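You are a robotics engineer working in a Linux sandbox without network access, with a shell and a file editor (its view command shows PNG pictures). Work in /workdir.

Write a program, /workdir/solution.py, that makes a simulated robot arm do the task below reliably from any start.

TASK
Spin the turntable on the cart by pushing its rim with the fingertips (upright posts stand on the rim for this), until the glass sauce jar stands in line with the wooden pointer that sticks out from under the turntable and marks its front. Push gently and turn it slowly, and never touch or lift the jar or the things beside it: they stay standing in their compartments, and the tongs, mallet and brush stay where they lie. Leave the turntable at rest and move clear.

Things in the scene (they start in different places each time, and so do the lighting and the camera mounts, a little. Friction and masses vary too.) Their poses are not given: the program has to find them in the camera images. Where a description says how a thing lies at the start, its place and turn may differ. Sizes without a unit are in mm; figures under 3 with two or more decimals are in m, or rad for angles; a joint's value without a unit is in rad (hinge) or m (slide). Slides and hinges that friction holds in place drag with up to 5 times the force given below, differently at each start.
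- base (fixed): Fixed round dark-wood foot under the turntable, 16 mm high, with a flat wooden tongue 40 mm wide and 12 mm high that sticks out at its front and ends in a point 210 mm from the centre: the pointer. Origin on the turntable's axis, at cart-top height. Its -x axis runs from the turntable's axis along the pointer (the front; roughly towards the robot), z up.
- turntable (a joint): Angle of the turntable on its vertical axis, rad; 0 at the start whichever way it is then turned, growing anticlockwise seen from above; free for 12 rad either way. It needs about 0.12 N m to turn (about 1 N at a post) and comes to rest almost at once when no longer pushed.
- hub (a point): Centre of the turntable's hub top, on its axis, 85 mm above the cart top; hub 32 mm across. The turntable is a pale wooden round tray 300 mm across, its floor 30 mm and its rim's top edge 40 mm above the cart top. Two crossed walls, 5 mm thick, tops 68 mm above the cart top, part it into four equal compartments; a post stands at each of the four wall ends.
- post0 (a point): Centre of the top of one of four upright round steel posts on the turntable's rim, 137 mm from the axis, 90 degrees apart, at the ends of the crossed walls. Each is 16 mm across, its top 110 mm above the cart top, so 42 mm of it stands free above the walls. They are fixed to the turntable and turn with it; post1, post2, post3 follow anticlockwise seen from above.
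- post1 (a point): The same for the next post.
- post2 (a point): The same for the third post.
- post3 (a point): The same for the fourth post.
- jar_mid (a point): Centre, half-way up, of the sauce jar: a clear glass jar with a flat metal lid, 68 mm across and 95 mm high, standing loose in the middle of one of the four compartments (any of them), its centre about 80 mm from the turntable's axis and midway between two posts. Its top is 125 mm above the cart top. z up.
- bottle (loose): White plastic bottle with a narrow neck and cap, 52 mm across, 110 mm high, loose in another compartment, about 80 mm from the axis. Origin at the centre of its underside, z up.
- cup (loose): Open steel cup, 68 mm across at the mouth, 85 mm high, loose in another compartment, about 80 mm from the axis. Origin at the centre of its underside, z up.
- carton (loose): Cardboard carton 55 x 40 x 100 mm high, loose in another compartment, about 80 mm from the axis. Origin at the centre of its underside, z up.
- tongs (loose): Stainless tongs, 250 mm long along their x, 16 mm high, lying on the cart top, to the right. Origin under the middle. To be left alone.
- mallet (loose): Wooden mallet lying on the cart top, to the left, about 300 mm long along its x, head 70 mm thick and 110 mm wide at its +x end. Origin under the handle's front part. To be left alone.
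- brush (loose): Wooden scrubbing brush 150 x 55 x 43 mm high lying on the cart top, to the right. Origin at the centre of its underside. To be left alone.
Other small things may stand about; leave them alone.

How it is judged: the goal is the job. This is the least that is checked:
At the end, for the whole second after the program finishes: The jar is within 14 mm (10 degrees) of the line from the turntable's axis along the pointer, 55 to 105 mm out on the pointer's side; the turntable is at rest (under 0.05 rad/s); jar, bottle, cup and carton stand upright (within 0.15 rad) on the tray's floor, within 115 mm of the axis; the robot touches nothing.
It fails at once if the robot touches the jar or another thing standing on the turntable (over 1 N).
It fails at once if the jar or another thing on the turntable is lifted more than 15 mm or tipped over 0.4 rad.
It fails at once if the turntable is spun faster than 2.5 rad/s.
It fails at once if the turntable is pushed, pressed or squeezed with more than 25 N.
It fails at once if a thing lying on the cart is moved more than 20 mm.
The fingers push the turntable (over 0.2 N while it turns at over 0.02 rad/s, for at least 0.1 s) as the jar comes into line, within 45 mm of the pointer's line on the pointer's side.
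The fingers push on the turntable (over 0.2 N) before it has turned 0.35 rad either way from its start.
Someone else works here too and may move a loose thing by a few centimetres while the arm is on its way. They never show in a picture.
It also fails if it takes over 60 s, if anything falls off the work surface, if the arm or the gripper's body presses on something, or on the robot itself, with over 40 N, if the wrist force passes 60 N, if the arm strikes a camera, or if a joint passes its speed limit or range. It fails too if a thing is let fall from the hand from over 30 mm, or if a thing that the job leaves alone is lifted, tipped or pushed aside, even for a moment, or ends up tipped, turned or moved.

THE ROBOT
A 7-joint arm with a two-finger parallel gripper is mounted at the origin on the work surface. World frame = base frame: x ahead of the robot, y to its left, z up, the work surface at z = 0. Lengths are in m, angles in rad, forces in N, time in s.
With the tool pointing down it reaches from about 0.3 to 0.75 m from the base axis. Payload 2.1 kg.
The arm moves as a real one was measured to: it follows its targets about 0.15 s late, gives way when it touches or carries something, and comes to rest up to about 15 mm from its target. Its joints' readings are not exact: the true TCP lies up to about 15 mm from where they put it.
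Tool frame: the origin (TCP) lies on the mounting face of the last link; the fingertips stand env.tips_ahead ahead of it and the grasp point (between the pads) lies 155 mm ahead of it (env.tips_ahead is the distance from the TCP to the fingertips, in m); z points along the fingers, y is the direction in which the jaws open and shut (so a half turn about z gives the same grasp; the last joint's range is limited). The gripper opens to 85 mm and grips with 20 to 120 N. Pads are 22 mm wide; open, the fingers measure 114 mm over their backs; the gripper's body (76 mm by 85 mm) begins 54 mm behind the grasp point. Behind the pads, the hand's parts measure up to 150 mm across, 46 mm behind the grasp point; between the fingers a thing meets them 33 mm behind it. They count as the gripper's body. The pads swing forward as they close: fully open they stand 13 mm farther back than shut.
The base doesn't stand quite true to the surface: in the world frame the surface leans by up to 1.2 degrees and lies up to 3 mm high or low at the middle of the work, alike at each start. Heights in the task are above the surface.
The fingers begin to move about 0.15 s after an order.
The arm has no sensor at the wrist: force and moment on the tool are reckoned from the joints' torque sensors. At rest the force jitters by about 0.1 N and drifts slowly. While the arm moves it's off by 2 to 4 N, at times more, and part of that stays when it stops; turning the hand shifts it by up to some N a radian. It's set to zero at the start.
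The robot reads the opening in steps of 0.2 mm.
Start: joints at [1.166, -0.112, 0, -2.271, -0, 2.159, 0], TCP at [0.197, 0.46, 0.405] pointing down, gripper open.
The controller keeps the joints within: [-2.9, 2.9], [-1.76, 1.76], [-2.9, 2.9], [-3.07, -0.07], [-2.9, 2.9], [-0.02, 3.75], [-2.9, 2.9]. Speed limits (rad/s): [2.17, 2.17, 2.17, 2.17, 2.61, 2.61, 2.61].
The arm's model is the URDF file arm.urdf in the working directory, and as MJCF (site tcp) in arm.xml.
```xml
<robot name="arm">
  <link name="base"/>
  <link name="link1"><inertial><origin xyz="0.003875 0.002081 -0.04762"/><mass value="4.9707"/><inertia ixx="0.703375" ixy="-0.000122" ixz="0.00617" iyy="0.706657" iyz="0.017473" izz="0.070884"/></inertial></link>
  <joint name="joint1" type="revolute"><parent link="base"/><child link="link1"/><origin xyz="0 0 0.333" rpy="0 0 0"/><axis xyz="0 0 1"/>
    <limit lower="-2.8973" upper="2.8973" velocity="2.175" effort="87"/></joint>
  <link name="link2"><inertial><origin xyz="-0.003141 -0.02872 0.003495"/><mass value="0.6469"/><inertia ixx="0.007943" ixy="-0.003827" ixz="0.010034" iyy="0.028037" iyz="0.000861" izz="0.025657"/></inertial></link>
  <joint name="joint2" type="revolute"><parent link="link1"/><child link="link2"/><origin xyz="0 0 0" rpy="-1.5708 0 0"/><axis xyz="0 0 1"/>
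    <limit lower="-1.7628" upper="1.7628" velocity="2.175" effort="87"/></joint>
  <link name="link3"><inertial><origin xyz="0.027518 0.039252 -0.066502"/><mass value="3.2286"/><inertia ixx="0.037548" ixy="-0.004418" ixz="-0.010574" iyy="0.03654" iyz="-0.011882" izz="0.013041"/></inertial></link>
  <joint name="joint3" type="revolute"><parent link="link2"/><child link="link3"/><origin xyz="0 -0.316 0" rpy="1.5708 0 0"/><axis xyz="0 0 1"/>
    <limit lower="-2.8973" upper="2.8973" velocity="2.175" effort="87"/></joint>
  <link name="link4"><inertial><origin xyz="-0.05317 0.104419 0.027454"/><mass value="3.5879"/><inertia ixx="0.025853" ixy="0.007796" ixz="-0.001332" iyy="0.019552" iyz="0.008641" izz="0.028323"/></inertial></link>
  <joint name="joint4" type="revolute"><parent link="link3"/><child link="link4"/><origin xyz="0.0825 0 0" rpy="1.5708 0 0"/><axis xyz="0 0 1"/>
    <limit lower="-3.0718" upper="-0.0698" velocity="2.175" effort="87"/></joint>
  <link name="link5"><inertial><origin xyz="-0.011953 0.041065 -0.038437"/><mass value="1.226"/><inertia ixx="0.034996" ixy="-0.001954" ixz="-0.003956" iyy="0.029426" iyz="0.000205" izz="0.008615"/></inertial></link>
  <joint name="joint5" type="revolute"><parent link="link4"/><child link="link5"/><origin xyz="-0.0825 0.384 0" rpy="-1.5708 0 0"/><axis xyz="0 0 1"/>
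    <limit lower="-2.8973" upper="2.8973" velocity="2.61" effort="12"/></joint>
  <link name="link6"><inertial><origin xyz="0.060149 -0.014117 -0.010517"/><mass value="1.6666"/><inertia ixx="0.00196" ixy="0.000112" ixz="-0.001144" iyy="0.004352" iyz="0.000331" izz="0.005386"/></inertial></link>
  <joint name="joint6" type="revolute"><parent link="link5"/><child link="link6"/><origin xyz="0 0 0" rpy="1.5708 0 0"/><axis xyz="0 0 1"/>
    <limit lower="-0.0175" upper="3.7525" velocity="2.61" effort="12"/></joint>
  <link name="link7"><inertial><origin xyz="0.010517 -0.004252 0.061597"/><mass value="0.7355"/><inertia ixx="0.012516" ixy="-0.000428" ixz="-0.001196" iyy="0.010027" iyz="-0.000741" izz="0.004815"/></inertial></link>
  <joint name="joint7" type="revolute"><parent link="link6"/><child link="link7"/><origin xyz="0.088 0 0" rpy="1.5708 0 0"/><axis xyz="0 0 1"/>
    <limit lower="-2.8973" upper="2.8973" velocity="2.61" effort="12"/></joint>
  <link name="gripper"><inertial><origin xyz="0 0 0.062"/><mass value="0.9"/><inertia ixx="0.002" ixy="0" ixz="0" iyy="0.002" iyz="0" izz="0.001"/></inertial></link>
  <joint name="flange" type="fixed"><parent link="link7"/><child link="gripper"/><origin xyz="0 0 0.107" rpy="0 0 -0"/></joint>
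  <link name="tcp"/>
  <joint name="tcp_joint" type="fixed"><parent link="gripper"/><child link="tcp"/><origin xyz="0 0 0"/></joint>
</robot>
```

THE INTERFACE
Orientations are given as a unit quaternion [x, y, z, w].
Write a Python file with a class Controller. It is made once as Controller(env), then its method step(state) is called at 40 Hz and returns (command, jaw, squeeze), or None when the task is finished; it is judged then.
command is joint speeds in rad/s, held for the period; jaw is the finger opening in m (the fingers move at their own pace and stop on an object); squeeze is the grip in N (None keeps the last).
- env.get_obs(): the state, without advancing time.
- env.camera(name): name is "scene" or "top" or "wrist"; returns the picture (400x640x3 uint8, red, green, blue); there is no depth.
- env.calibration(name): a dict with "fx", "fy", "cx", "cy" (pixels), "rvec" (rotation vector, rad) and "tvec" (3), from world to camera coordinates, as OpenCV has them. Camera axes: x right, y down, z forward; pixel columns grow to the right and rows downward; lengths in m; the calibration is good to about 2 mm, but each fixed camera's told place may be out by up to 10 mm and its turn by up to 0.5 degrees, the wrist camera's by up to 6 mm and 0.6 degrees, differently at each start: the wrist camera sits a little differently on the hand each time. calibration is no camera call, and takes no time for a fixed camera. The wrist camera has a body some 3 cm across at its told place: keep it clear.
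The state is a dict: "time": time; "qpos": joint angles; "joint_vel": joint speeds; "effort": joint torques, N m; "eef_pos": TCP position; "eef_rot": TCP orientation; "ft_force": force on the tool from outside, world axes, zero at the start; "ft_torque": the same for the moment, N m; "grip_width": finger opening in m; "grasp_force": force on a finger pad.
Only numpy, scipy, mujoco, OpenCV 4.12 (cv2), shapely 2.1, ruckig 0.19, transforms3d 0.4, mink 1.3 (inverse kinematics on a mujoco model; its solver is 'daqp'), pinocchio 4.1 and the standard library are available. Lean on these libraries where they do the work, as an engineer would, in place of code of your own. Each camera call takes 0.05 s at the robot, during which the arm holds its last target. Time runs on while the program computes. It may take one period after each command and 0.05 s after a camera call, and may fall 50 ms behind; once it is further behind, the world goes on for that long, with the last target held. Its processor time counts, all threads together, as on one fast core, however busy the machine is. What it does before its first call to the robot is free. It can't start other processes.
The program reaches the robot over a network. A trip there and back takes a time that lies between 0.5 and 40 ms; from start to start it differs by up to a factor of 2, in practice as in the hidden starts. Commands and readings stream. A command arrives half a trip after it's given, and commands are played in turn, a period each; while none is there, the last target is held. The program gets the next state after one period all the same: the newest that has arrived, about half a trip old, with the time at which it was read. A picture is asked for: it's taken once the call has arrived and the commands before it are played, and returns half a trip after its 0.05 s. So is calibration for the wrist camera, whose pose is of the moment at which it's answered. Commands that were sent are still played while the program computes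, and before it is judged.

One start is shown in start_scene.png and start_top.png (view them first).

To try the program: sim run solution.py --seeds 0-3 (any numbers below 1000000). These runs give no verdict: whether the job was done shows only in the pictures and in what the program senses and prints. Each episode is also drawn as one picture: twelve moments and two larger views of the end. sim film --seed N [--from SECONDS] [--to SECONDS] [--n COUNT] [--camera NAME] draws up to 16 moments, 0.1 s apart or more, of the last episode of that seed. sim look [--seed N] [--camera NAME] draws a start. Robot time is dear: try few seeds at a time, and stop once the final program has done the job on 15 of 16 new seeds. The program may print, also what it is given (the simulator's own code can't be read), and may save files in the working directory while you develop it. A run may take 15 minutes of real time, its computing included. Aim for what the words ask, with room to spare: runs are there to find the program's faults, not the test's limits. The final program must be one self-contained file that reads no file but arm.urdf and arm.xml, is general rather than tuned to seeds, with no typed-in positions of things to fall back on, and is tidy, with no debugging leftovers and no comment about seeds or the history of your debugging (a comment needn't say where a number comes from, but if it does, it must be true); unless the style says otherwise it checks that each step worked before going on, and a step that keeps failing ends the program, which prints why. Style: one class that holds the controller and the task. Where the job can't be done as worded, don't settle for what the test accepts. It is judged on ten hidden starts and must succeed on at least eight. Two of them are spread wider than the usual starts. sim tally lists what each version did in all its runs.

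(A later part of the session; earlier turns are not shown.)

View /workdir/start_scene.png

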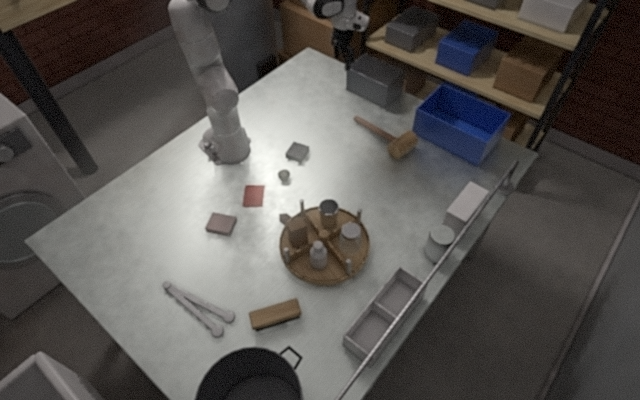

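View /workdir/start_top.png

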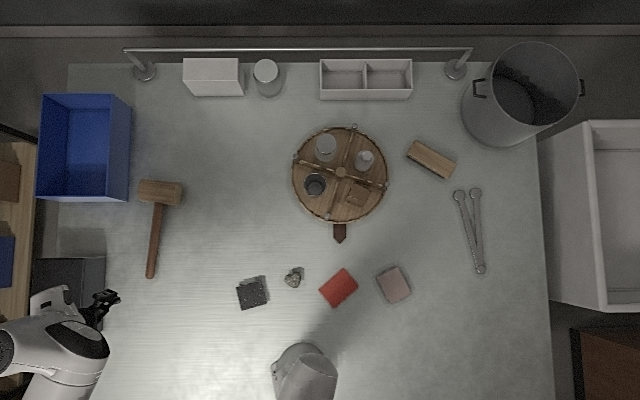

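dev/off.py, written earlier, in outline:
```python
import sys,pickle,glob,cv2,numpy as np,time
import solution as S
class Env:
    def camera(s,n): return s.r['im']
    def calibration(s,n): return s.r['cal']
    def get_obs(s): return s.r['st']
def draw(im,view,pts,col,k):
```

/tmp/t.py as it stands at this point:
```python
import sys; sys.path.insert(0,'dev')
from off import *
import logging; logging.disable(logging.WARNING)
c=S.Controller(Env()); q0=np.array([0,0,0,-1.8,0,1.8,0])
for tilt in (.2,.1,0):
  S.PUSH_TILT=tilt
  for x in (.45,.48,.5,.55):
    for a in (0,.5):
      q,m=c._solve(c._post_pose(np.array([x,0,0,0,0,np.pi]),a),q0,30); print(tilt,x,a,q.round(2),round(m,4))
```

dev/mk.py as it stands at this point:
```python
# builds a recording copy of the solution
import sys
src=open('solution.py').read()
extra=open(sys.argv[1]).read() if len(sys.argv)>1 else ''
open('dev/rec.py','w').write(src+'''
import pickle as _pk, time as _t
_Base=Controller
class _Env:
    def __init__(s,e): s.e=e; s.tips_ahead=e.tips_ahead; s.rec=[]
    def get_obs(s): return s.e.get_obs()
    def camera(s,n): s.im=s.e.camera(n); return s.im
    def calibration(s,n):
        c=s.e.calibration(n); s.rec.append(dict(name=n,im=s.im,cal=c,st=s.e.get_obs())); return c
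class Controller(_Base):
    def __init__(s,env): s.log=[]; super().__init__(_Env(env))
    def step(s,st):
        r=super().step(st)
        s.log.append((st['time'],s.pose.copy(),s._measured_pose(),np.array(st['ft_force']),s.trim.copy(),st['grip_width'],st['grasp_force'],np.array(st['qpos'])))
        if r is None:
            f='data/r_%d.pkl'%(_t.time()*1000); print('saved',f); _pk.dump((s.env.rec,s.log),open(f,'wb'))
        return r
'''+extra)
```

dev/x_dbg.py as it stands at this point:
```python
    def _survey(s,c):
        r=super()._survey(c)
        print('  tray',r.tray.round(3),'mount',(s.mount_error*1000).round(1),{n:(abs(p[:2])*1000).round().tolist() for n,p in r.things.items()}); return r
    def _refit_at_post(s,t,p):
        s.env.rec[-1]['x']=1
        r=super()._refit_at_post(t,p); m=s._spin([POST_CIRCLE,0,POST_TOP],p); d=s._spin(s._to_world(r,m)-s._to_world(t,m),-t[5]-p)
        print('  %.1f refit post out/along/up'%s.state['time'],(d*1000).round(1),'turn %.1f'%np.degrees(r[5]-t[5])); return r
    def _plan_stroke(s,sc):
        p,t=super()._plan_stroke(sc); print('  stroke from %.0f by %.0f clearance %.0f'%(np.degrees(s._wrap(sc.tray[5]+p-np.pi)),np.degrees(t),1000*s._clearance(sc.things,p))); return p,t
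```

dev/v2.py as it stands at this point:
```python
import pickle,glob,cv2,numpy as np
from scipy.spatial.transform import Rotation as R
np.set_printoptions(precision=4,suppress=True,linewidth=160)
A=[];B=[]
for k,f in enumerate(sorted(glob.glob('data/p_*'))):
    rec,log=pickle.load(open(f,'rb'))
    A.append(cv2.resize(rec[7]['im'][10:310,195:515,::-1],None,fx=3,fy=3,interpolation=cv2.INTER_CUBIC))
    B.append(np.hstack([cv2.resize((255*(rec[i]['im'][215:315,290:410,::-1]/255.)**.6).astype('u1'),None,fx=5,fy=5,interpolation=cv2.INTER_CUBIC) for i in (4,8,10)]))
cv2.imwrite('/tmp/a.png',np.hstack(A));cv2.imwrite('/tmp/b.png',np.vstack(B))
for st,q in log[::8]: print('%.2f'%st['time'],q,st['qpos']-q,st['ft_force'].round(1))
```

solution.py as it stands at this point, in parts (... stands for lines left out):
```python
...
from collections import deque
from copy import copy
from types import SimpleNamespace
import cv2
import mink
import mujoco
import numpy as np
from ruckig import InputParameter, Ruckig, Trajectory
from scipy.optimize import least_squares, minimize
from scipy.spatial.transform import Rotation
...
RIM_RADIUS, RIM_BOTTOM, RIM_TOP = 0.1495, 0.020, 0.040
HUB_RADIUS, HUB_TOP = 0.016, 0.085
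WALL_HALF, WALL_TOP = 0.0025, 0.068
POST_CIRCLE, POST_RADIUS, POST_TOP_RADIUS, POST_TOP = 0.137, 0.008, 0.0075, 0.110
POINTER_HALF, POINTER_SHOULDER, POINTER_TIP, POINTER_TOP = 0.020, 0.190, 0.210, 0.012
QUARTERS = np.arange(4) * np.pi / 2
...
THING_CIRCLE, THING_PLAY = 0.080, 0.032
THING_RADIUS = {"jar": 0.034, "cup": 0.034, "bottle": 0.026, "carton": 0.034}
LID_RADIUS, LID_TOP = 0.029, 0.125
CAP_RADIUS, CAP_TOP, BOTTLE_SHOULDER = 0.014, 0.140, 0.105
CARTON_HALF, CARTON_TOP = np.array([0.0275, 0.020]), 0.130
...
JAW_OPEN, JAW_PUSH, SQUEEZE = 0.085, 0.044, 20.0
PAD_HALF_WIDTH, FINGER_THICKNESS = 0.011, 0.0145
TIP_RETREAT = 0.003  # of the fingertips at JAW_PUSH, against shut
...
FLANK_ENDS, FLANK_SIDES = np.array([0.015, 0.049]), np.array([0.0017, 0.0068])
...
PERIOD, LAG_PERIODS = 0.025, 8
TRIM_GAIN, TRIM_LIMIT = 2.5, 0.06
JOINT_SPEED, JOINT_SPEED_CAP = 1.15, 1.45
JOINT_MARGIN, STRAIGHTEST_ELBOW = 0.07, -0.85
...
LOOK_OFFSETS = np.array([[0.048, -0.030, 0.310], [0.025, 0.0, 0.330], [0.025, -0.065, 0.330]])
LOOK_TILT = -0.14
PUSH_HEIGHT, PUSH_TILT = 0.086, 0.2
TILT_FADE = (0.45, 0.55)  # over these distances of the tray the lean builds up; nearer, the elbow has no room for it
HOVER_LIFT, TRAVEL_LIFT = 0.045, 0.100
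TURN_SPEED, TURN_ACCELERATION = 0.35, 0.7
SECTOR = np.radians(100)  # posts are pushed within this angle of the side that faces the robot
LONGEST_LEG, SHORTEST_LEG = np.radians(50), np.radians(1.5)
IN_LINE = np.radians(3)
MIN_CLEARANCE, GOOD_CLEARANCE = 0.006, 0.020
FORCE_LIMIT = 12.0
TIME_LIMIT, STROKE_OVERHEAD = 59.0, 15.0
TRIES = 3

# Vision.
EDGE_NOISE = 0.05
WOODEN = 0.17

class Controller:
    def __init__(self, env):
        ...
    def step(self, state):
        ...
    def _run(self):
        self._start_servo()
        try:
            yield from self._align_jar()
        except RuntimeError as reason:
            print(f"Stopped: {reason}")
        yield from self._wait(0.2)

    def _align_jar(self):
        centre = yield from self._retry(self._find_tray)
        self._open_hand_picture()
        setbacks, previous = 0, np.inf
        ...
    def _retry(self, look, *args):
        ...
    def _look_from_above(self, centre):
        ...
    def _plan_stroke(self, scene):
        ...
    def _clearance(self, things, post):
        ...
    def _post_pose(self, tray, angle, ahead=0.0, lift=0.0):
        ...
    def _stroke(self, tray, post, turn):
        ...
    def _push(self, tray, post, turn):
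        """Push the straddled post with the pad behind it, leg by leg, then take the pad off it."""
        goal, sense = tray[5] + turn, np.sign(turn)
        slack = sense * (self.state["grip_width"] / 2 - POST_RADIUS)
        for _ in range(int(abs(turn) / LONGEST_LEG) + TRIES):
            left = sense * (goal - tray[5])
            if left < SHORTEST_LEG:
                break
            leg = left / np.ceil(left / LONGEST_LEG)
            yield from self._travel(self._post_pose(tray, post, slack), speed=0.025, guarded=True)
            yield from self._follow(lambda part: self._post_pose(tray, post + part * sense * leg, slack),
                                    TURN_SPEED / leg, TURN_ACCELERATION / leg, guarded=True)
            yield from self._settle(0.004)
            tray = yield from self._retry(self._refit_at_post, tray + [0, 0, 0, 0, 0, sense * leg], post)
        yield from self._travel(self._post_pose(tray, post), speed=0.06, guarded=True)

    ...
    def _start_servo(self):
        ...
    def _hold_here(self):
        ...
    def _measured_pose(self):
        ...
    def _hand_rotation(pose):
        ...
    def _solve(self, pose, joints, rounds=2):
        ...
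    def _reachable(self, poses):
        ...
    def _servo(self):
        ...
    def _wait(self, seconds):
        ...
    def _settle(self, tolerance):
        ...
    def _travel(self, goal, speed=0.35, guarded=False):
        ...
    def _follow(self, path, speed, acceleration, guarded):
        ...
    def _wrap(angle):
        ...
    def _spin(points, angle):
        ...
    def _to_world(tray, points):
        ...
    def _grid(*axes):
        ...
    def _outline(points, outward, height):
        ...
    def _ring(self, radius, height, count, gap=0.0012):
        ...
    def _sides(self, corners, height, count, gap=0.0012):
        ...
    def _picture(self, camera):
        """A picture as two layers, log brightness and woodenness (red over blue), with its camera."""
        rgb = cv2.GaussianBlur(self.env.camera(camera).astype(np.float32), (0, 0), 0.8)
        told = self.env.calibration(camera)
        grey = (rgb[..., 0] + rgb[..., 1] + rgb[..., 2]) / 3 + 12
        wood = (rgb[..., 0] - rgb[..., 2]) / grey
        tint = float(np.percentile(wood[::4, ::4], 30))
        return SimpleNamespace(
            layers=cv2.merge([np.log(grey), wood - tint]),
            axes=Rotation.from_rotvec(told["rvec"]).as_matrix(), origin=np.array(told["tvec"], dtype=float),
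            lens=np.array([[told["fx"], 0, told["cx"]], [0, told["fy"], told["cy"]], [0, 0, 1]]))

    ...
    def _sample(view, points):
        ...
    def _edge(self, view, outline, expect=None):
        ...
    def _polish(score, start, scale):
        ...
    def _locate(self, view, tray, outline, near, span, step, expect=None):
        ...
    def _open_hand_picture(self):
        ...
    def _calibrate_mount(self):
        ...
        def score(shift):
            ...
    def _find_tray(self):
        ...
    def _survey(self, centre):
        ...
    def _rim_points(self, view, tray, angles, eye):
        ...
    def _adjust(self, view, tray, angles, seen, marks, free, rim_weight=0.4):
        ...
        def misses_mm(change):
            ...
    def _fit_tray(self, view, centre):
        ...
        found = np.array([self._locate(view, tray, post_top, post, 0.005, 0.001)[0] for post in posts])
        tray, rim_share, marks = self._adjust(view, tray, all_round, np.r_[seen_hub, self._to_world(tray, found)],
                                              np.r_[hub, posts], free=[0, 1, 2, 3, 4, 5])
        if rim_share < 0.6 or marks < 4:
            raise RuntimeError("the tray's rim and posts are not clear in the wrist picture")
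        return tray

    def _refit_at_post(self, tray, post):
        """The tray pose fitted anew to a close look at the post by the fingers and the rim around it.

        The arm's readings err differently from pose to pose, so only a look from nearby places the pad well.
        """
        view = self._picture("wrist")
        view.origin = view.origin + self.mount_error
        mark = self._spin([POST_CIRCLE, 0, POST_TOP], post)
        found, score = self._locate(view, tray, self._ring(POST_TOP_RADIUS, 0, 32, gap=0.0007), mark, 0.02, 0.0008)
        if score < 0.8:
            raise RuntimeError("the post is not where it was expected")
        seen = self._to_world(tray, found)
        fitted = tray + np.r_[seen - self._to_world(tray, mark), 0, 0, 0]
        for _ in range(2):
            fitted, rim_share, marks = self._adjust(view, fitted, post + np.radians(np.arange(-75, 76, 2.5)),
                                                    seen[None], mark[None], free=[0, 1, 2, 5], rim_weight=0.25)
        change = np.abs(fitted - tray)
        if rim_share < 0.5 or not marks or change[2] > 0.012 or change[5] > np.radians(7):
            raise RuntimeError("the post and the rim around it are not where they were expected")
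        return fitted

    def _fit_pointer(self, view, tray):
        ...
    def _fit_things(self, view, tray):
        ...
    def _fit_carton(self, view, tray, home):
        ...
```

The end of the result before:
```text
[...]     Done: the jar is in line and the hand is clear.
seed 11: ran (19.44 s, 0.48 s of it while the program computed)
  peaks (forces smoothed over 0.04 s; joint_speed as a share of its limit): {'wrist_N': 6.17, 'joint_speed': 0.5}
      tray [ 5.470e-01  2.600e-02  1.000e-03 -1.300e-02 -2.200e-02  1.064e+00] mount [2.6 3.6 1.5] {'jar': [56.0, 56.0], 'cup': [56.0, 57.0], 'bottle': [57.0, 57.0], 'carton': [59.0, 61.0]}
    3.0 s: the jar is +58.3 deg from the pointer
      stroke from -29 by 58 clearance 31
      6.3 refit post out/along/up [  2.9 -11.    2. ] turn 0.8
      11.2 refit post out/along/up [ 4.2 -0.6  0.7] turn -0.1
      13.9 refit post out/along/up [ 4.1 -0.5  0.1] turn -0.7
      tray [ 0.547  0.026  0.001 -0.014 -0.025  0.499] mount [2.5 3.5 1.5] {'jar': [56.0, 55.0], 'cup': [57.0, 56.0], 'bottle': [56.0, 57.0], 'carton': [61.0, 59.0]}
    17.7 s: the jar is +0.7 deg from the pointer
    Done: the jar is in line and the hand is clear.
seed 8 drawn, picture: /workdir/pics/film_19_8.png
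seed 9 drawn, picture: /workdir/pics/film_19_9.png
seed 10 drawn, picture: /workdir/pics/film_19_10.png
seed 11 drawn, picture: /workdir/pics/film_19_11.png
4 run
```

```bash
cd /workdir; python - <<'E'
s=open('solution.py').read()
s=s.replace("np.radians(50), np.radians(1.5)","np.radians(38), np.radians(1.5)")
open('solution.py','w').write(s)
s=open('dev/x_dbg.py').read()
s=s.replace("        s.env.rec[-1]['x']=1\n        r=super()._refit_at_post(t,p); m=","        try: r=super()._refit_at_post(t,p)\n        finally: s.env.rec[-1].update(tray=t.copy(),post=p,mount=s.mount_error)\n        m=")
open('dev/x_dbg.py','w').write(s)
E
cat > /tmp/t.py <<'E'
import sys; sys.path.insert(0,'dev')
from off import *
from scipy.spatial.transform import Rotation as R
# replay whole episodes open loop through the vision steps
class C(S.Controller):
    def _adjust(s,*a,**k):
        r=super()._adjust(*a,**k); s.last=r; return r
    def _locate(s,*a,**k):
        r=super()._locate(*a,**k); s.loc=r; return r
ims=[]
for f in sorted(glob.glob('data/r_*')):
    rec,log=pickle.load(open(f,'rb')); e=Env(); c=C(e); e.r=rec[0]; cen=c._find_tray(); e.r=rec[1]; c._open_hand_picture(); print(f)
    for r in rec[2:]:
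        e.r=r
        if r['st']['grip_width']>.06: sc=c._survey(cen); tray=sc.tray; first=True; continue
        c.state=r['st']; yaw=c._measured_pose()[3]
        if first: post=S.QUARTERS[np.argmin(abs(c._wrap(tray[5]+S.QUARTERS+np.pi-yaw)))]
        else: tray=tray.copy(); tray[5]+=c._wrap(yaw-np.pi-post-tray[5])
        first=False
        try: t2=c._refit_at_post(tray,post); ok=''
        except RuntimeError as x: ok='FAIL'; t2=tray
        print('  %.1f'%r['st']['time'],round(c.loc[1],2),round(c.last[1],2),c.last[2],(c.last[0]-tray)*1000,ok)
        if ok or c.last[1]<.8:
            v=c._picture('wrist'); v.origin+=c.mount_error; ims.append(overlay(c,v,r['im'],c.last[0],k=2)[200:760,250:1150])
        tray=t2
if ims: cv2.imwrite('/tmp/a.png',np.hstack(ims[:2]))
E
python /tmp/t.py
```

View /tmp/a.png

```text
data/r_1799218479027.pkl
  6.4 2.08 1.0 1 [ 3.7313 12.652   2.1656  0.      0.     14.6551] 
  11.2 1.98 0.98 1 [-4.2959  0.2807  0.4823  0.      0.     -7.9766] 
  13.9 2.25 0.97 1 [ -3.0088  -3.0886   0.0974   0.       0.     -16.3545] 
data/r_1799218485251.pkl
  7.6 1.83 0.95 1 [-8.4273  2.4067 -0.743   0.      0.     14.5591] 
  13.1 2.27 0.92 1 [ 3.1743  7.2343  1.5225  0.      0.     18.1807] 
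  16.6 2.18 0.9 1 [ 3.4067  4.2746  1.9624  0.      0.     44.2709] 
  20.4 2.1 0.9 1 [ 3.292  -0.319   1.3048  0.      0.     24.1105] 
data/r_1799218491793.pkl
  7.9 2.2 1.0 1 [-5.3932  5.5096 -3.6012  0.      0.     -5.6668] 
  13.9 1.99 0.97 1 [ 2.3224  6.7263  3.333   0.      0.     29.9699] 
  16.9 2.0 0.97 1 [ 3.6054  3.3559  2.5246  0.      0.     40.0566] 
  20.3 1.97 0.34 0 [-10.7812  -6.3985  21.6854   0.       0.      29.3615] FAIL
  20.5 2.08 0.51 0 [-6.3361  0.5308 21.8109  0.      0.     80.8147] FAIL
  23.6 2.31 0.92 1 [ 5.2072 -1.3412  2.0401  0.      0.     10.2097] 
data/r_1799218503144.pkl
  7.4 1.93 0.95 1 [-0.3737 11.009  -0.2933  0.      0.      7.1145] 
  13.1 1.99 0.85 1 [ 4.7469  4.7178  0.9809  0.      0.     44.1316] 
  17.0 1.97 0.9 1 [ 2.982  -3.2874  1.4352  0.      0.     10.1327] 
  20.5 1.51 0.85 1 [ 0.7875 -5.9888  0.9446  0.      0.     16.202 ] 
  29.0 2.04 0.92 1 [ 4.5066 15.219   1.3167  0.      0.     21.6946] 
  33.5 2.19 0.92 1 [ 1.9909  0.152   0.8769  0.      0.     20.903 ]
```

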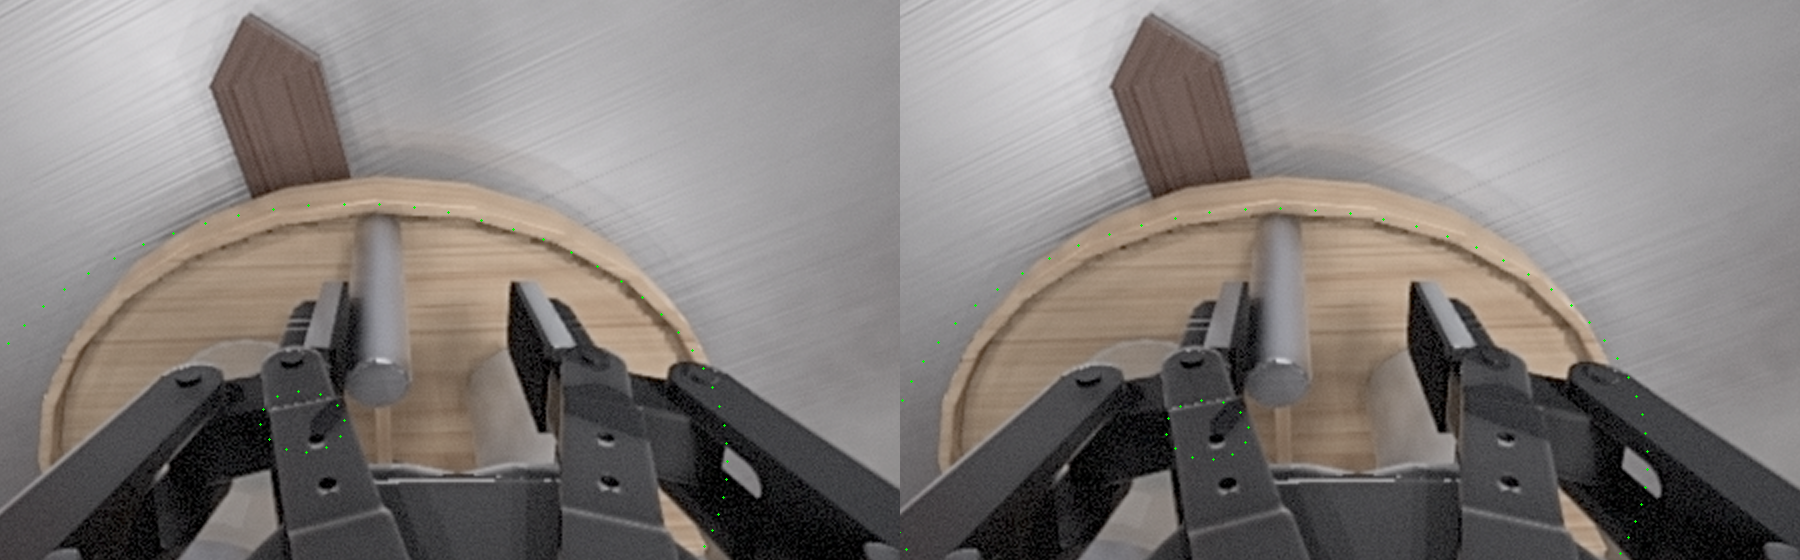

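```bash
cd /workdir; python - <<'E'
s=open('solution.py').read()
s=s.replace('''    def _refit_at_post(self, tray, post):
        """The tray pose fitted anew to a close look at the post by the fingers and the rim around it.
''','''    def _refit_at_post(self, tray, post, ahead=0.0):
        """The tray pose fitted anew to a close look at the post between the fingers and the rim around it.
''')
s=s.replace('''so only a look from nearby places the pad well.
''','''so only a look from nearby places the pad well.
        ahead is the hand's shift along the rim from the post.
''')
s=s.replace('''        found, score = self._locate(view, tray, self._ring(POST_TOP_RADIUS, 0, 32, gap=0.0007), mark, 0.02, 0.0008)
''','''        shaft = self._sides([(POST_RADIUS, WALL_TOP - POST_TOP), (POST_RADIUS, -0.01)], 0, 6, gap=0.001)[..., [2, 0, 1]]
        outline = np.concatenate([self._ring(POST_TOP_RADIUS, 0, 32, gap=0.0007), shaft, shaft * [1, -1, 1]])
        found, score = self._locate(view, tray, self._spin(outline, post).astype(np.float32),
                                    self._spin([POST_CIRCLE, ahead, POST_TOP], post), 0.0184, 0.0008)
''')
s=s.replace("sense * leg], post)","sense * leg], post, slack)")
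open('solution.py','w').write(s)
s=open('dev/x_dbg.py').read()
s=s.replace("def _refit_at_post(s,t,p)","def _refit_at_post(s,t,p,a=0.)").replace("_refit_at_post(t,p)","_refit_at_post(t,p,a)")
open('dev/x_dbg.py','w').write(s)
s=open('/tmp/t.py').read()
s=s.replace("        first=False\n","        ah=0 if first else np.sign(sc.error)*.014; first=False\n").replace("_refit_at_post(tray,post)","_refit_at_post(tray,post,ah)")
open('dev/replay.py','w').write(s)
E
python dev/replay.py
cat > dev/x_alt.py <<'E'
    # exercises the fallback viewpoints: far-tray lean, then the two other look offsets
    def _reachable(s,poses):
        if len(poses)==1 and getattr(s,'n',0)==0 and poses[0][4]<0: return False
        return super()._reachable(poses)
    def _survey(s,c):
        s.n=getattr(s,'n',0)+1
        r=super()._survey(c); print('  view',s.n,s.pose.round(2),np.degrees(r.error).round(1))
        if s.n<3: raise RuntimeError('forced')
        return r
E
python dev/mk.py dev/x_alt.py; sim run dev/rec.py --seeds 12 | grep -v -e saved -e printed
python - <<'E'
import pickle,glob,numpy as np,cv2
rec,log=pickle.load(open(sorted(glob.glob('data/r_*'))[-1],'rb')); cv2.imwrite('/tmp/a.png',np.hstack([r['im'][...,::-1] for r in rec[2:5]]))
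E
```

View /tmp/a.png

```text
data/r_1799218479027.pkl
  6.4 2.32 1.0 1 [ 3.7345 12.5685  2.0527  0.      0.     12.905 ] 
  11.2 2.16 0.98 1 [-4.3876  0.3886  0.765   0.      0.     -5.0158] 
  13.9 2.71 0.97 1 [ -2.9133  -3.0793  -0.4302   0.       0.     -18.1323] 
data/r_1799218485251.pkl
  7.6 2.16 0.95 1 [-8.372   2.3123 -0.5715  0.      0.     14.4185] 
  13.1 2.11 0.92 1 [ 3.1653  7.3661  1.2576  0.      0.     18.7043] 
  16.6 2.36 0.9 1 [ 3.3304  4.287   1.8969  0.      0.     43.7177] 
  20.4 2.14 0.92 1 [ 3.4225 -0.9992  0.3499  0.      0.     16.869 ] 
data/r_1799218491793.pkl
  7.9 2.71 1.0 1 [-5.4034  5.431  -3.4481  0.      0.     -3.5017] 
  13.9 1.98 0.97 1 [ 2.3084  6.8148  3.1673  0.      0.     31.8262] 
  16.9 2.34 0.97 1 [ 3.6183  3.3271  2.5755  0.      0.     40.4829] 
  20.3 1.9 0.93 1 [ 3.2018  0.9232  0.679   0.      0.     19.3857] 
  20.5 2.07 0.92 1 [-0.0015 -0.1245 -0.0306  0.      0.     15.5915] 
  23.6 2.36 0.92 1 [ 2.0178 -2.0592  1.3939  0.      0.      9.7595] 
data/r_1799218503144.pkl
  7.4 2.14 0.98 1 [-0.4416 11.0246 -0.2549  0.      0.      9.4607] 
  13.1 2.25 0.85 1 [ 4.7147  4.7622  1.0786  0.      0.     45.32  ] 
  17.0 1.9 0.9 1 [ 3.1082 -3.3338  1.1558  0.      0.     11.5399] 
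  20.5 1.76 0.85 1 [ 0.8126 -6.0076  1.2446  0.      0.     19.1201] 
  29.0 2.02 0.92 1 [ 4.4968 15.2171  1.3613  0.      0.     22.1165] 
  33.5 2.5 0.92 1 [ 1.9863  0.1773  0.896   0.      0.     20.9829] 
seed 12: ran (42.38 s, 0.85 s of it while the program computed)
  peaks (forces smoothed over 0.04 s; joint_speed as a share of its limit): {'wrist_N': 4.46, 'joint_speed': 0.55}
      view 1 [0.56 0.14 0.31 0.   0.01] 148.0
    Look failed: forced
      view 2 [ 0.6   0.17  0.33 -0.   -0.14] 148.3
    Look failed: forced
      view 3 [ 0.6   0.1   0.33  0.   -0.14] 148.9
    5.8 s: the jar is +148.9 deg from the pointer
      view 4 [ 0.64  0.11  0.31  0.   -0.14] 9.7
    27.9 s: the jar is +9.7 deg from the pointer
      view 5 [ 0.64  0.11  0.31  0.   -0.14] 0.6
    40.7 s: the jar is +0.6 deg from the pointer
    Done: the jar is in line and the hand is clear.
seed 12 drawn, picture: /workdir/pics/film_20_12.png
1 run
```

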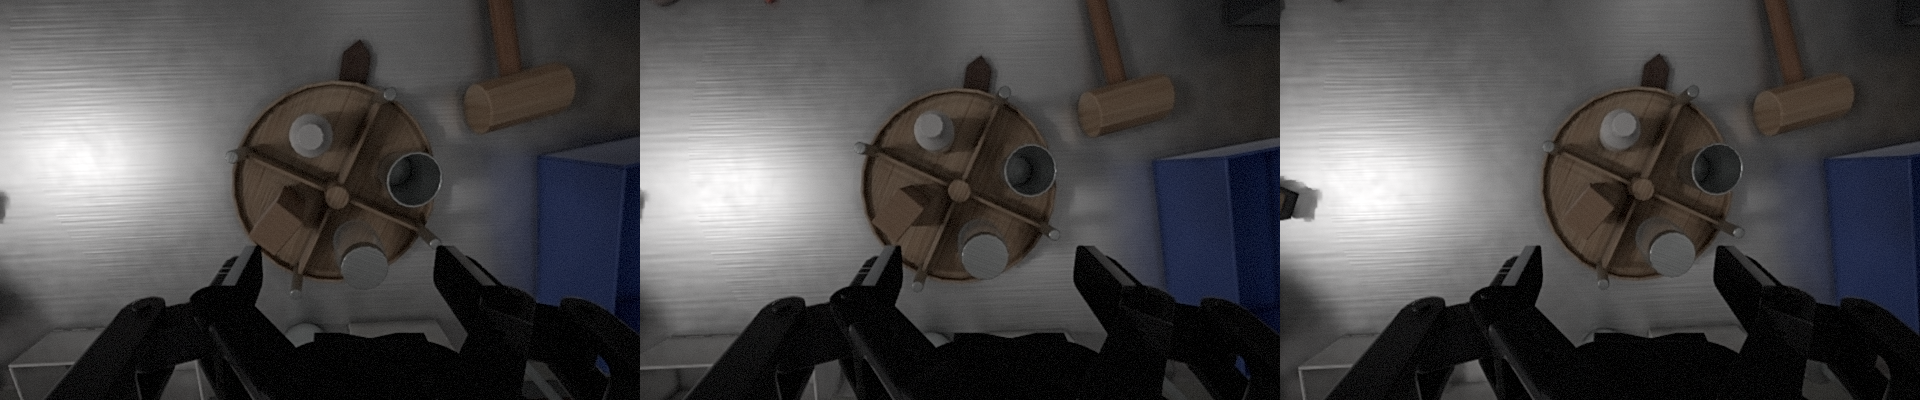

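```bash
cd /workdir; sed -i 's/tint = float(np.percentile(wood\[::4, ::4\], 30))/tint = float(np.percentile(wood[::4, ::4], 40))/' solution.py
cat > dev/stress.py <<'E'
import sys; sys.path.insert(0,'dev')
from off import *
from collections import Counter
rng=np.random.default_rng(0)
eps=[]
for f in sorted(glob.glob('data/r_*')+glob.glob('data/old/r_*')):
    rec,_=pickle.load(open(f,'rb')); w=[r for r in rec if r['name']=='wrist' and r['st']['grip_width']>.06]
    eps.append((rec[0],[r for r in w if r['st']['time']>1]))
def aug(r,g,n): return dict(r,im=np.clip(r['im']*np.array(g)+rng.normal(0,n,r['im'].shape),0,255).astype('u1'))
ref={}
for name,g,n in [('plain',[1,1,1],0),('dark',[.5]*3,2),('bright',[1.6]*3,0),('warm',[1.12,1,.85],0),('cold',[.85,1,1.15],0),('noisy',[.8]*3,7)]:
    fails=Counter(); d=[]; tot=0
    for i,(top,views) in enumerate(eps):
        e=Env(); c=S.Controller(e); e.r=aug(top,g,n)
        try: cen=c._find_tray()
        except RuntimeError as x: fails[str(x)]+=1; continue
        for j,r in enumerate(views):
            e.r=aug(r,g,n); tot+=1
            try: sc=c._survey(cen)
            except RuntimeError as x: fails[str(x)]+=1; continue
            ref.setdefault((i,j),sc.error); d.append(abs(np.degrees(c._wrap(sc.error-ref[i,j]))))
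    print(name,tot,'max diff %.1f'%max(d),dict(fails))
ims=[]
for top,views in (eps[4],):
    ims=[cv2.resize(top['im'][100:260,170:400,::-1]*1,None,fx=4,fy=4,interpolation=cv2.INTER_CUBIC)]
cv2.imwrite('/tmp/a.png',(255*(ims[0]/255.)**.6).astype('u1'))
E
python dev/stress.py; python dev/replay.py | grep -c FAIL
```

```text
plain 43 max diff 0.0 {}
dark 43 max diff 0.9 {}
bright 43 max diff 1.4 {}
warm 43 max diff 0.6 {}
cold 43 max diff 0.4 {}
noisy 43 max diff 1.8 {"the tray's rim and posts are not clear in the wrist picture": 5}
0
```

```bash
cd /workdir; python - <<'E'
s=open('solution.py').read()
s=s.replace('''        self._start_servo()
        try:
            yield from self._align_jar()
        except RuntimeError as reason:
            print(f"Stopped: {reason}")
        yield from self._wait(0.2)
''','''        self._start_servo()
        home = self.pose
        try:
            yield from self._align_jar()
        except RuntimeError as reason:
            print(f"Stopped: {reason}")
        # The hand is already high above the tray; if time allows it leaves the space over it too.
        if self.state["time"] + WAY_HOME < TIME_LIMIT:
            yield from self._travel(home)
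        yield from self._wait(0.4)
''')
s=s.replace("TIME_LIMIT, STROKE_OVERHEAD = 59.0, 15.0","TIME_LIMIT, STROKE_OVERHEAD, WAY_HOME = 59.0, 15.0, 5.0")
s=s.replace("Done: the jar is in line and the hand is clear.","Done: the jar is in line.")
open('solution.py','w').write(s)
E
awk 'length>120' solution.py; sim run solution.py --seeds 100-107 | grep -v printed
```

```text
seed 100: ran (21.17 s, 0.33 s of it while the program computed)
  peaks (forces smoothed over 0.04 s; joint_speed as a share of its limit): {'wrist_N': 3.56, 'joint_speed': 0.55}
    3.3 s: the jar is +28.0 deg from the pointer
    16.3 s: the jar is +0.6 deg from the pointer
    Done: the jar is in line.
seed 101: ran (23.02 s, 0.39 s of it while the program computed)
  peaks (forces smoothed over 0.04 s; joint_speed as a share of its limit): {'wrist_N': 5.29, 'joint_speed': 0.54}
    3.2 s: the jar is +48.1 deg from the pointer
    18.5 s: the jar is -0.9 deg from the pointer
    Done: the jar is in line.
seed 102: ran (30.72 s, 0.36 s of it while the program computed)
  peaks (forces smoothed over 0.04 s; joint_speed as a share of its limit): {'wrist_N': 4.42, 'joint_speed': 0.51}
    3.2 s: the jar is -137.4 deg from the pointer
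    26.3 s: the jar is +0.3 deg from the pointer
    Done: the jar is in line.
seed 103: ran (24.02 s, 0.41 s of it while the program computed)
  peaks (forces smoothed over 0.04 s; joint_speed as a share of its limit): {'wrist_N': 5.78, 'joint_speed': 0.53}
    3.5 s: the jar is -51.3 deg from the pointer
    19.1 s: the jar is -0.6 deg from the pointer
    Done: the jar is in line.
seed 104: ran (40.48 s, 0.48 s of it while the program computed)
  peaks (forces smoothed over 0.04 s; joint_speed as a share of its limit): {'wrist_N': 2.71, 'joint_speed': 0.55}
    2.7 s: the jar is +136.7 deg from the pointer
    23.9 s: the jar is +16.2 deg from the pointer
    36.1 s: the jar is +0.1 deg from the pointer
    Done: the jar is in line.
seed 105: ran (22.44 s, 0.45 s of it while the program computed)
  peaks (forces smoothed over 0.04 s; joint_speed as a share of its limit): {'wrist_N': 2.38, 'joint_speed': 0.54}
    3.2 s: the jar is -43.2 deg from the pointer
    17.9 s: the jar is -0.9 deg from the pointer
    Done: the jar is in line.
seed 106: ran (23.27 s, 0.38 s of it while the program computed)
  peaks (forces smoothed over 0.04 s; joint_speed as a share of its limit): {'wrist_N': 4.62, 'joint_speed': 0.55}
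    4.0 s: the jar is -33.7 deg from the pointer
    17.8 s: the jar is -1.4 deg from the pointer
    Done: the jar is in line.
seed 107: ran (21.76 s, 0.36 s of it while the program computed)
  peaks (forces smoothed over 0.04 s; joint_speed as a share of its limit): {'wrist_N': 1.76, 'joint_speed': 0.51}
    3.5 s: the jar is +28.9 deg from the pointer
    16.9 s: the jar is +0.8 deg from the pointer
    Done: the jar is in line.
seed 100 drawn, picture: /workdir/pics/film_28_100.png
seed 101 drawn, picture: /workdir/pics/film_28_101.png
seed 102 drawn, picture: /workdir/pics/film_28_102.png
seed 103 drawn, picture: /workdir/pics/film_28_103.png
seed 104 drawn, picture: /workdir/pics/film_28_104.png
seed 105 drawn, picture: /workdir/pics/film_28_105.png
seed 106 drawn, picture: /workdir/pics/film_28_106.png
seed 107 drawn, picture: /workdir/pics/film_28_107.png
8 run
```

```bash
cd /workdir; cat > dev/ends.py <<'E'
import sys,glob,cv2,numpy as np
ims=[]
for s in range(int(sys.argv[1]),int(sys.argv[2])+1):
    im=cv2.imread(glob.glob(f'pics/film_*_{s}.png')[0]); t=im[675+60:675+290,600+150:600+460]
    t=cv2.resize((255*(t/255.)**.75).astype('u1'),None,fx=1.7,fy=1.7,interpolation=cv2.INTER_CUBIC); cv2.putText(t,str(s),(5,380),0,.8,(0,255,255),2); ims.append(t)
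cv2.imwrite('/tmp/a.png',np.vstack([np.hstack(ims[:4]),np.hstack(ims[4:])]))
E
python dev/ends.py 100 107; sim film --seed 102 --from 6 --to 24 --n 12 --camera wrist
```

View /tmp/a.png

```text
picture: /workdir/pics/part_0_102.png
```

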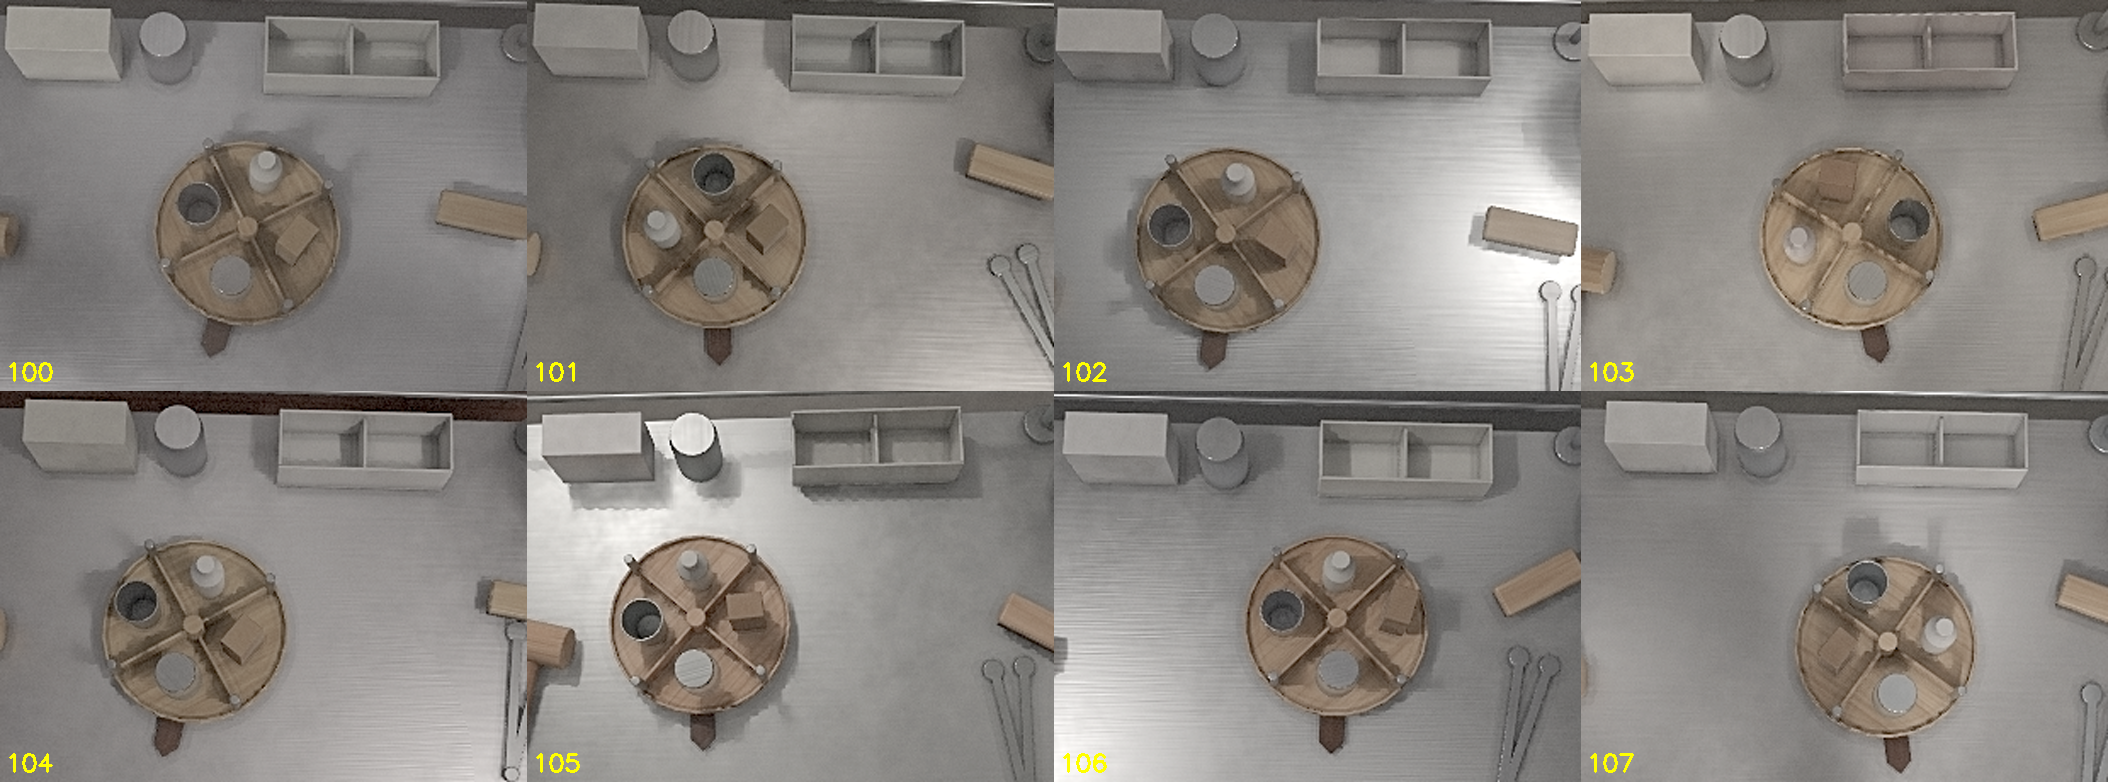

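View /workdir/pics/part_0_102.png

```bash
cd /workdir; sim run solution.py --seeds 108-115 | grep -v -e printed -e drawn; python dev/ends.py 108 115
```

View /tmp/a.png

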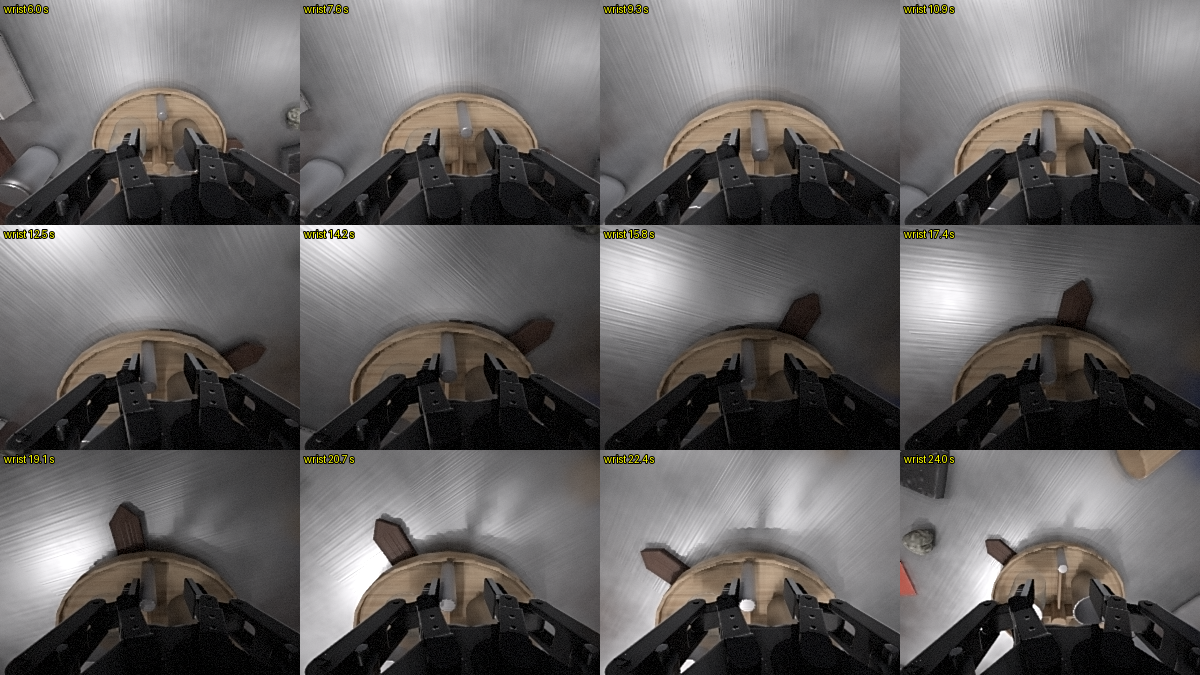

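```text
seed 108: ran (19.59 s, 0.33 s of it while the program computed)
  peaks (forces smoothed over 0.04 s; joint_speed as a share of its limit): {'wrist_N': 4.68, 'joint_speed': 0.55}
    2.6 s: the jar is +27.8 deg from the pointer
    15.4 s: the jar is +1.3 deg from the pointer
    Done: the jar is in line.
seed 109: ran (20.59 s, 0.33 s of it while the program computed)
  peaks (forces smoothed over 0.04 s; joint_speed as a share of its limit): {'wrist_N': 4.1, 'joint_speed': 0.55}
    2.5 s: the jar is +44.4 deg from the pointer
    16.6 s: the jar is +0.2 deg from the pointer
    Done: the jar is in line.
seed 110: ran (42.96 s, 0.47 s of it while the program computed)
  peaks (forces smoothed over 0.04 s; joint_speed as a share of its limit): {'wrist_N': 5.93, 'joint_speed': 0.56}
    3.5 s: the jar is -142.2 deg from the pointer
    25.6 s: the jar is -22.7 deg from the pointer
    37.9 s: the jar is -1.0 deg from the pointer
    Done: the jar is in line.
seed 111: ran (22.58 s, 0.38 s of it while the program computed)
  peaks (forces smoothed over 0.04 s; joint_speed as a share of its limit): {'wrist_N': 2.77, 'joint_speed': 0.56}
    4.1 s: the jar is +24.9 deg from the pointer
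    16.9 s: the jar is -1.1 deg from the pointer
    Done: the jar is in line.
seed 112: ran (29.62 s, 0.33 s of it while the program computed)
  peaks (forces smoothed over 0.04 s; joint_speed as a share of its limit): {'wrist_N': 3.05, 'joint_speed': 0.53}
    3.3 s: the jar is -120.6 deg from the pointer
    24.9 s: the jar is -1.2 deg from the pointer
    Done: the jar is in line.
seed 113: ran (21.95 s, 0.34 s of it while the program computed)
  peaks (forces smoothed over 0.04 s; joint_speed as a share of its limit): {'wrist_N': 1.82, 'joint_speed': 0.55}
    3.8 s: the jar is -32.4 deg from the pointer
    16.7 s: the jar is -0.7 deg from the pointer
    Done: the jar is in line.
seed 114: ran (22.92 s, 0.36 s of it while the program computed)
  peaks (forces smoothed over 0.04 s; joint_speed as a share of its limit): {'wrist_N': 2.79, 'joint_speed': 0.53}
    3.4 s: the jar is +44.9 deg from the pointer
    18.2 s: the jar is -0.3 deg from the pointer
    Done: the jar is in line.
seed 115: ran (42.74 s, 0.47 s of it while the program computed)
  peaks (forces smoothed over 0.04 s; joint_speed as a share of its limit): {'wrist_N': 3.91, 'joint_speed': 0.55}
    3.7 s: the jar is -130.2 deg from the pointer
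    25.7 s: the jar is -11.3 deg from the pointer
    37.6 s: the jar is -0.3 deg from the pointer
    Done: the jar is in line.
8 run
```

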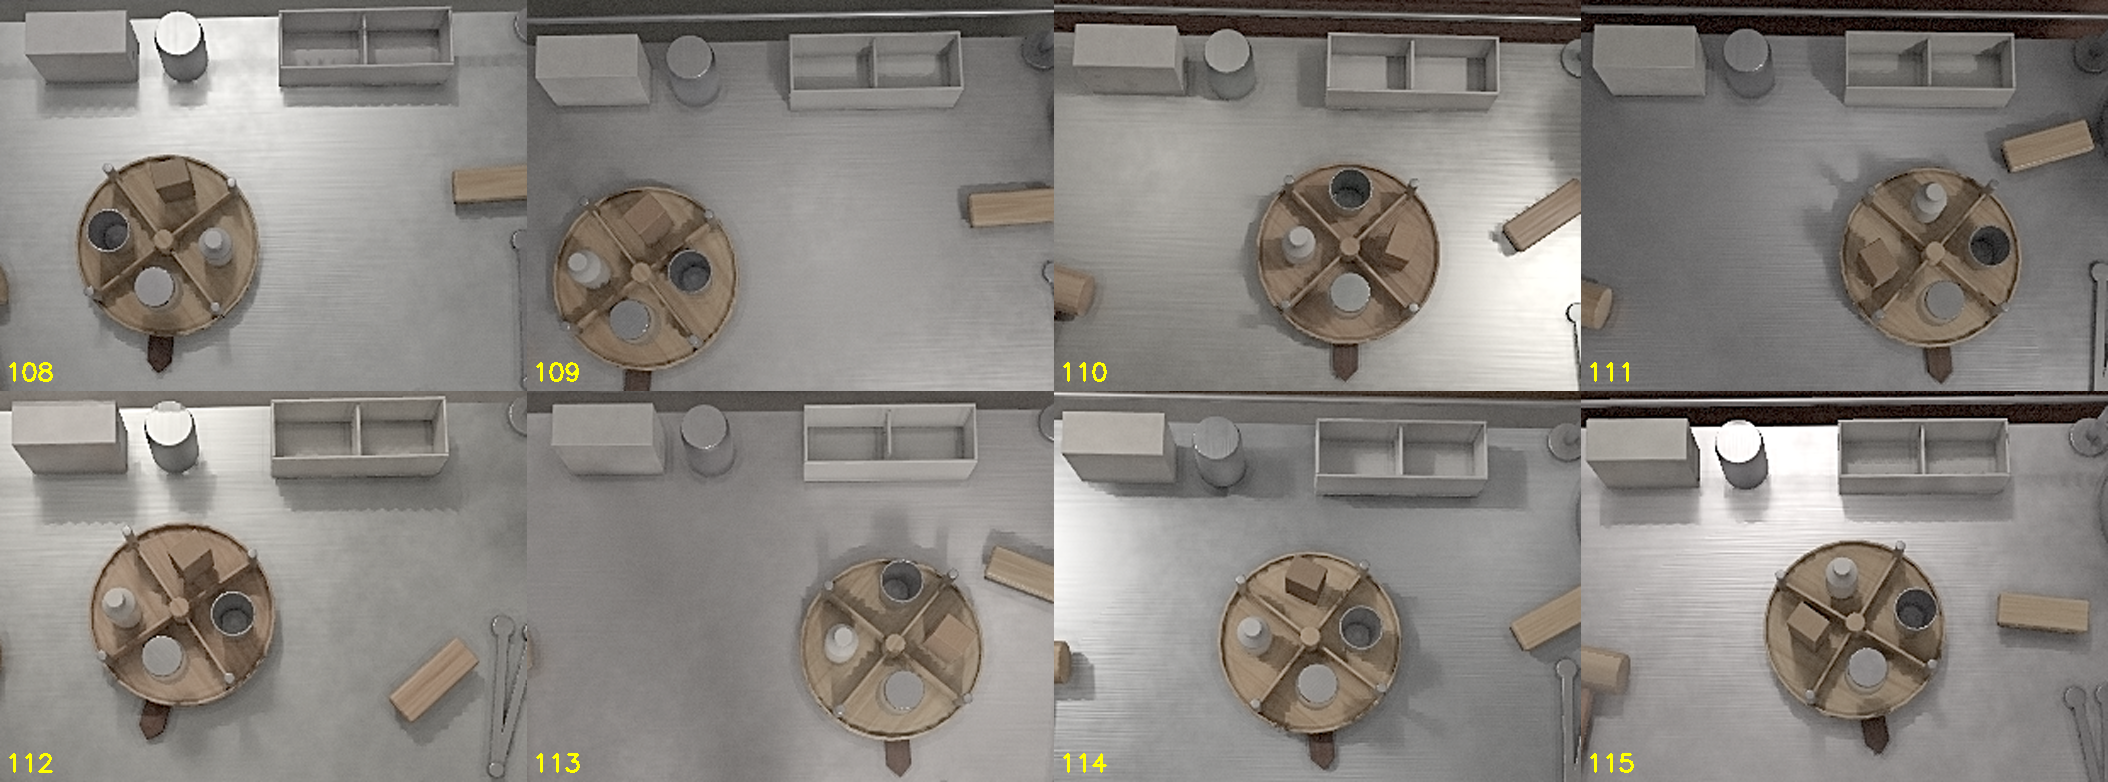

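```bash
cd /workdir; sim tally; grep -n -i -E "dbg|seed|pickle|open\(|^class |hasattr" solution.py; python -m py_compile solution.py && wc -l solution.py; rm -rf __pycache__
```

```text
version 1, dev/probe.py: 2 runs, on seeds 0-1; peak wrist force 1 N, highest fall 0 mm, largest shift of a thing to be left alone 0 mm
version 2, dev/rec.py: 8 runs, on seeds 2-9; peak wrist force 3 N, highest fall 0 mm, largest shift of a thing to be left alone 0 mm
version 3, dev/rec.py: 3 runs, on seeds 1-3; peak wrist force 6 N, highest fall 0 mm, largest shift of a thing to be left alone 0 mm
version 4, dev/rec.py: 2 runs, on seeds 7-8; peak wrist force 4 N, highest fall 0 mm, largest shift of a thing to be left alone 0 mm
version 5, dev/rec.py: 4 runs, on seeds 8-11; peak wrist force 6 N, highest fall 0 mm, largest shift of a thing to be left alone 0 mm
version 6, dev/rec.py: 1 runs, on seeds 12; peak wrist force 4 N, highest fall 0 mm, largest shift of a thing to be left alone 0 mm
version 7, solution.py as it stands: 16 runs, on seeds 100-115; peak wrist force 6 N, highest fall 0 mm, largest shift of a thing to be left alone 0 mm
74:class Controller:
625 solution.py
```

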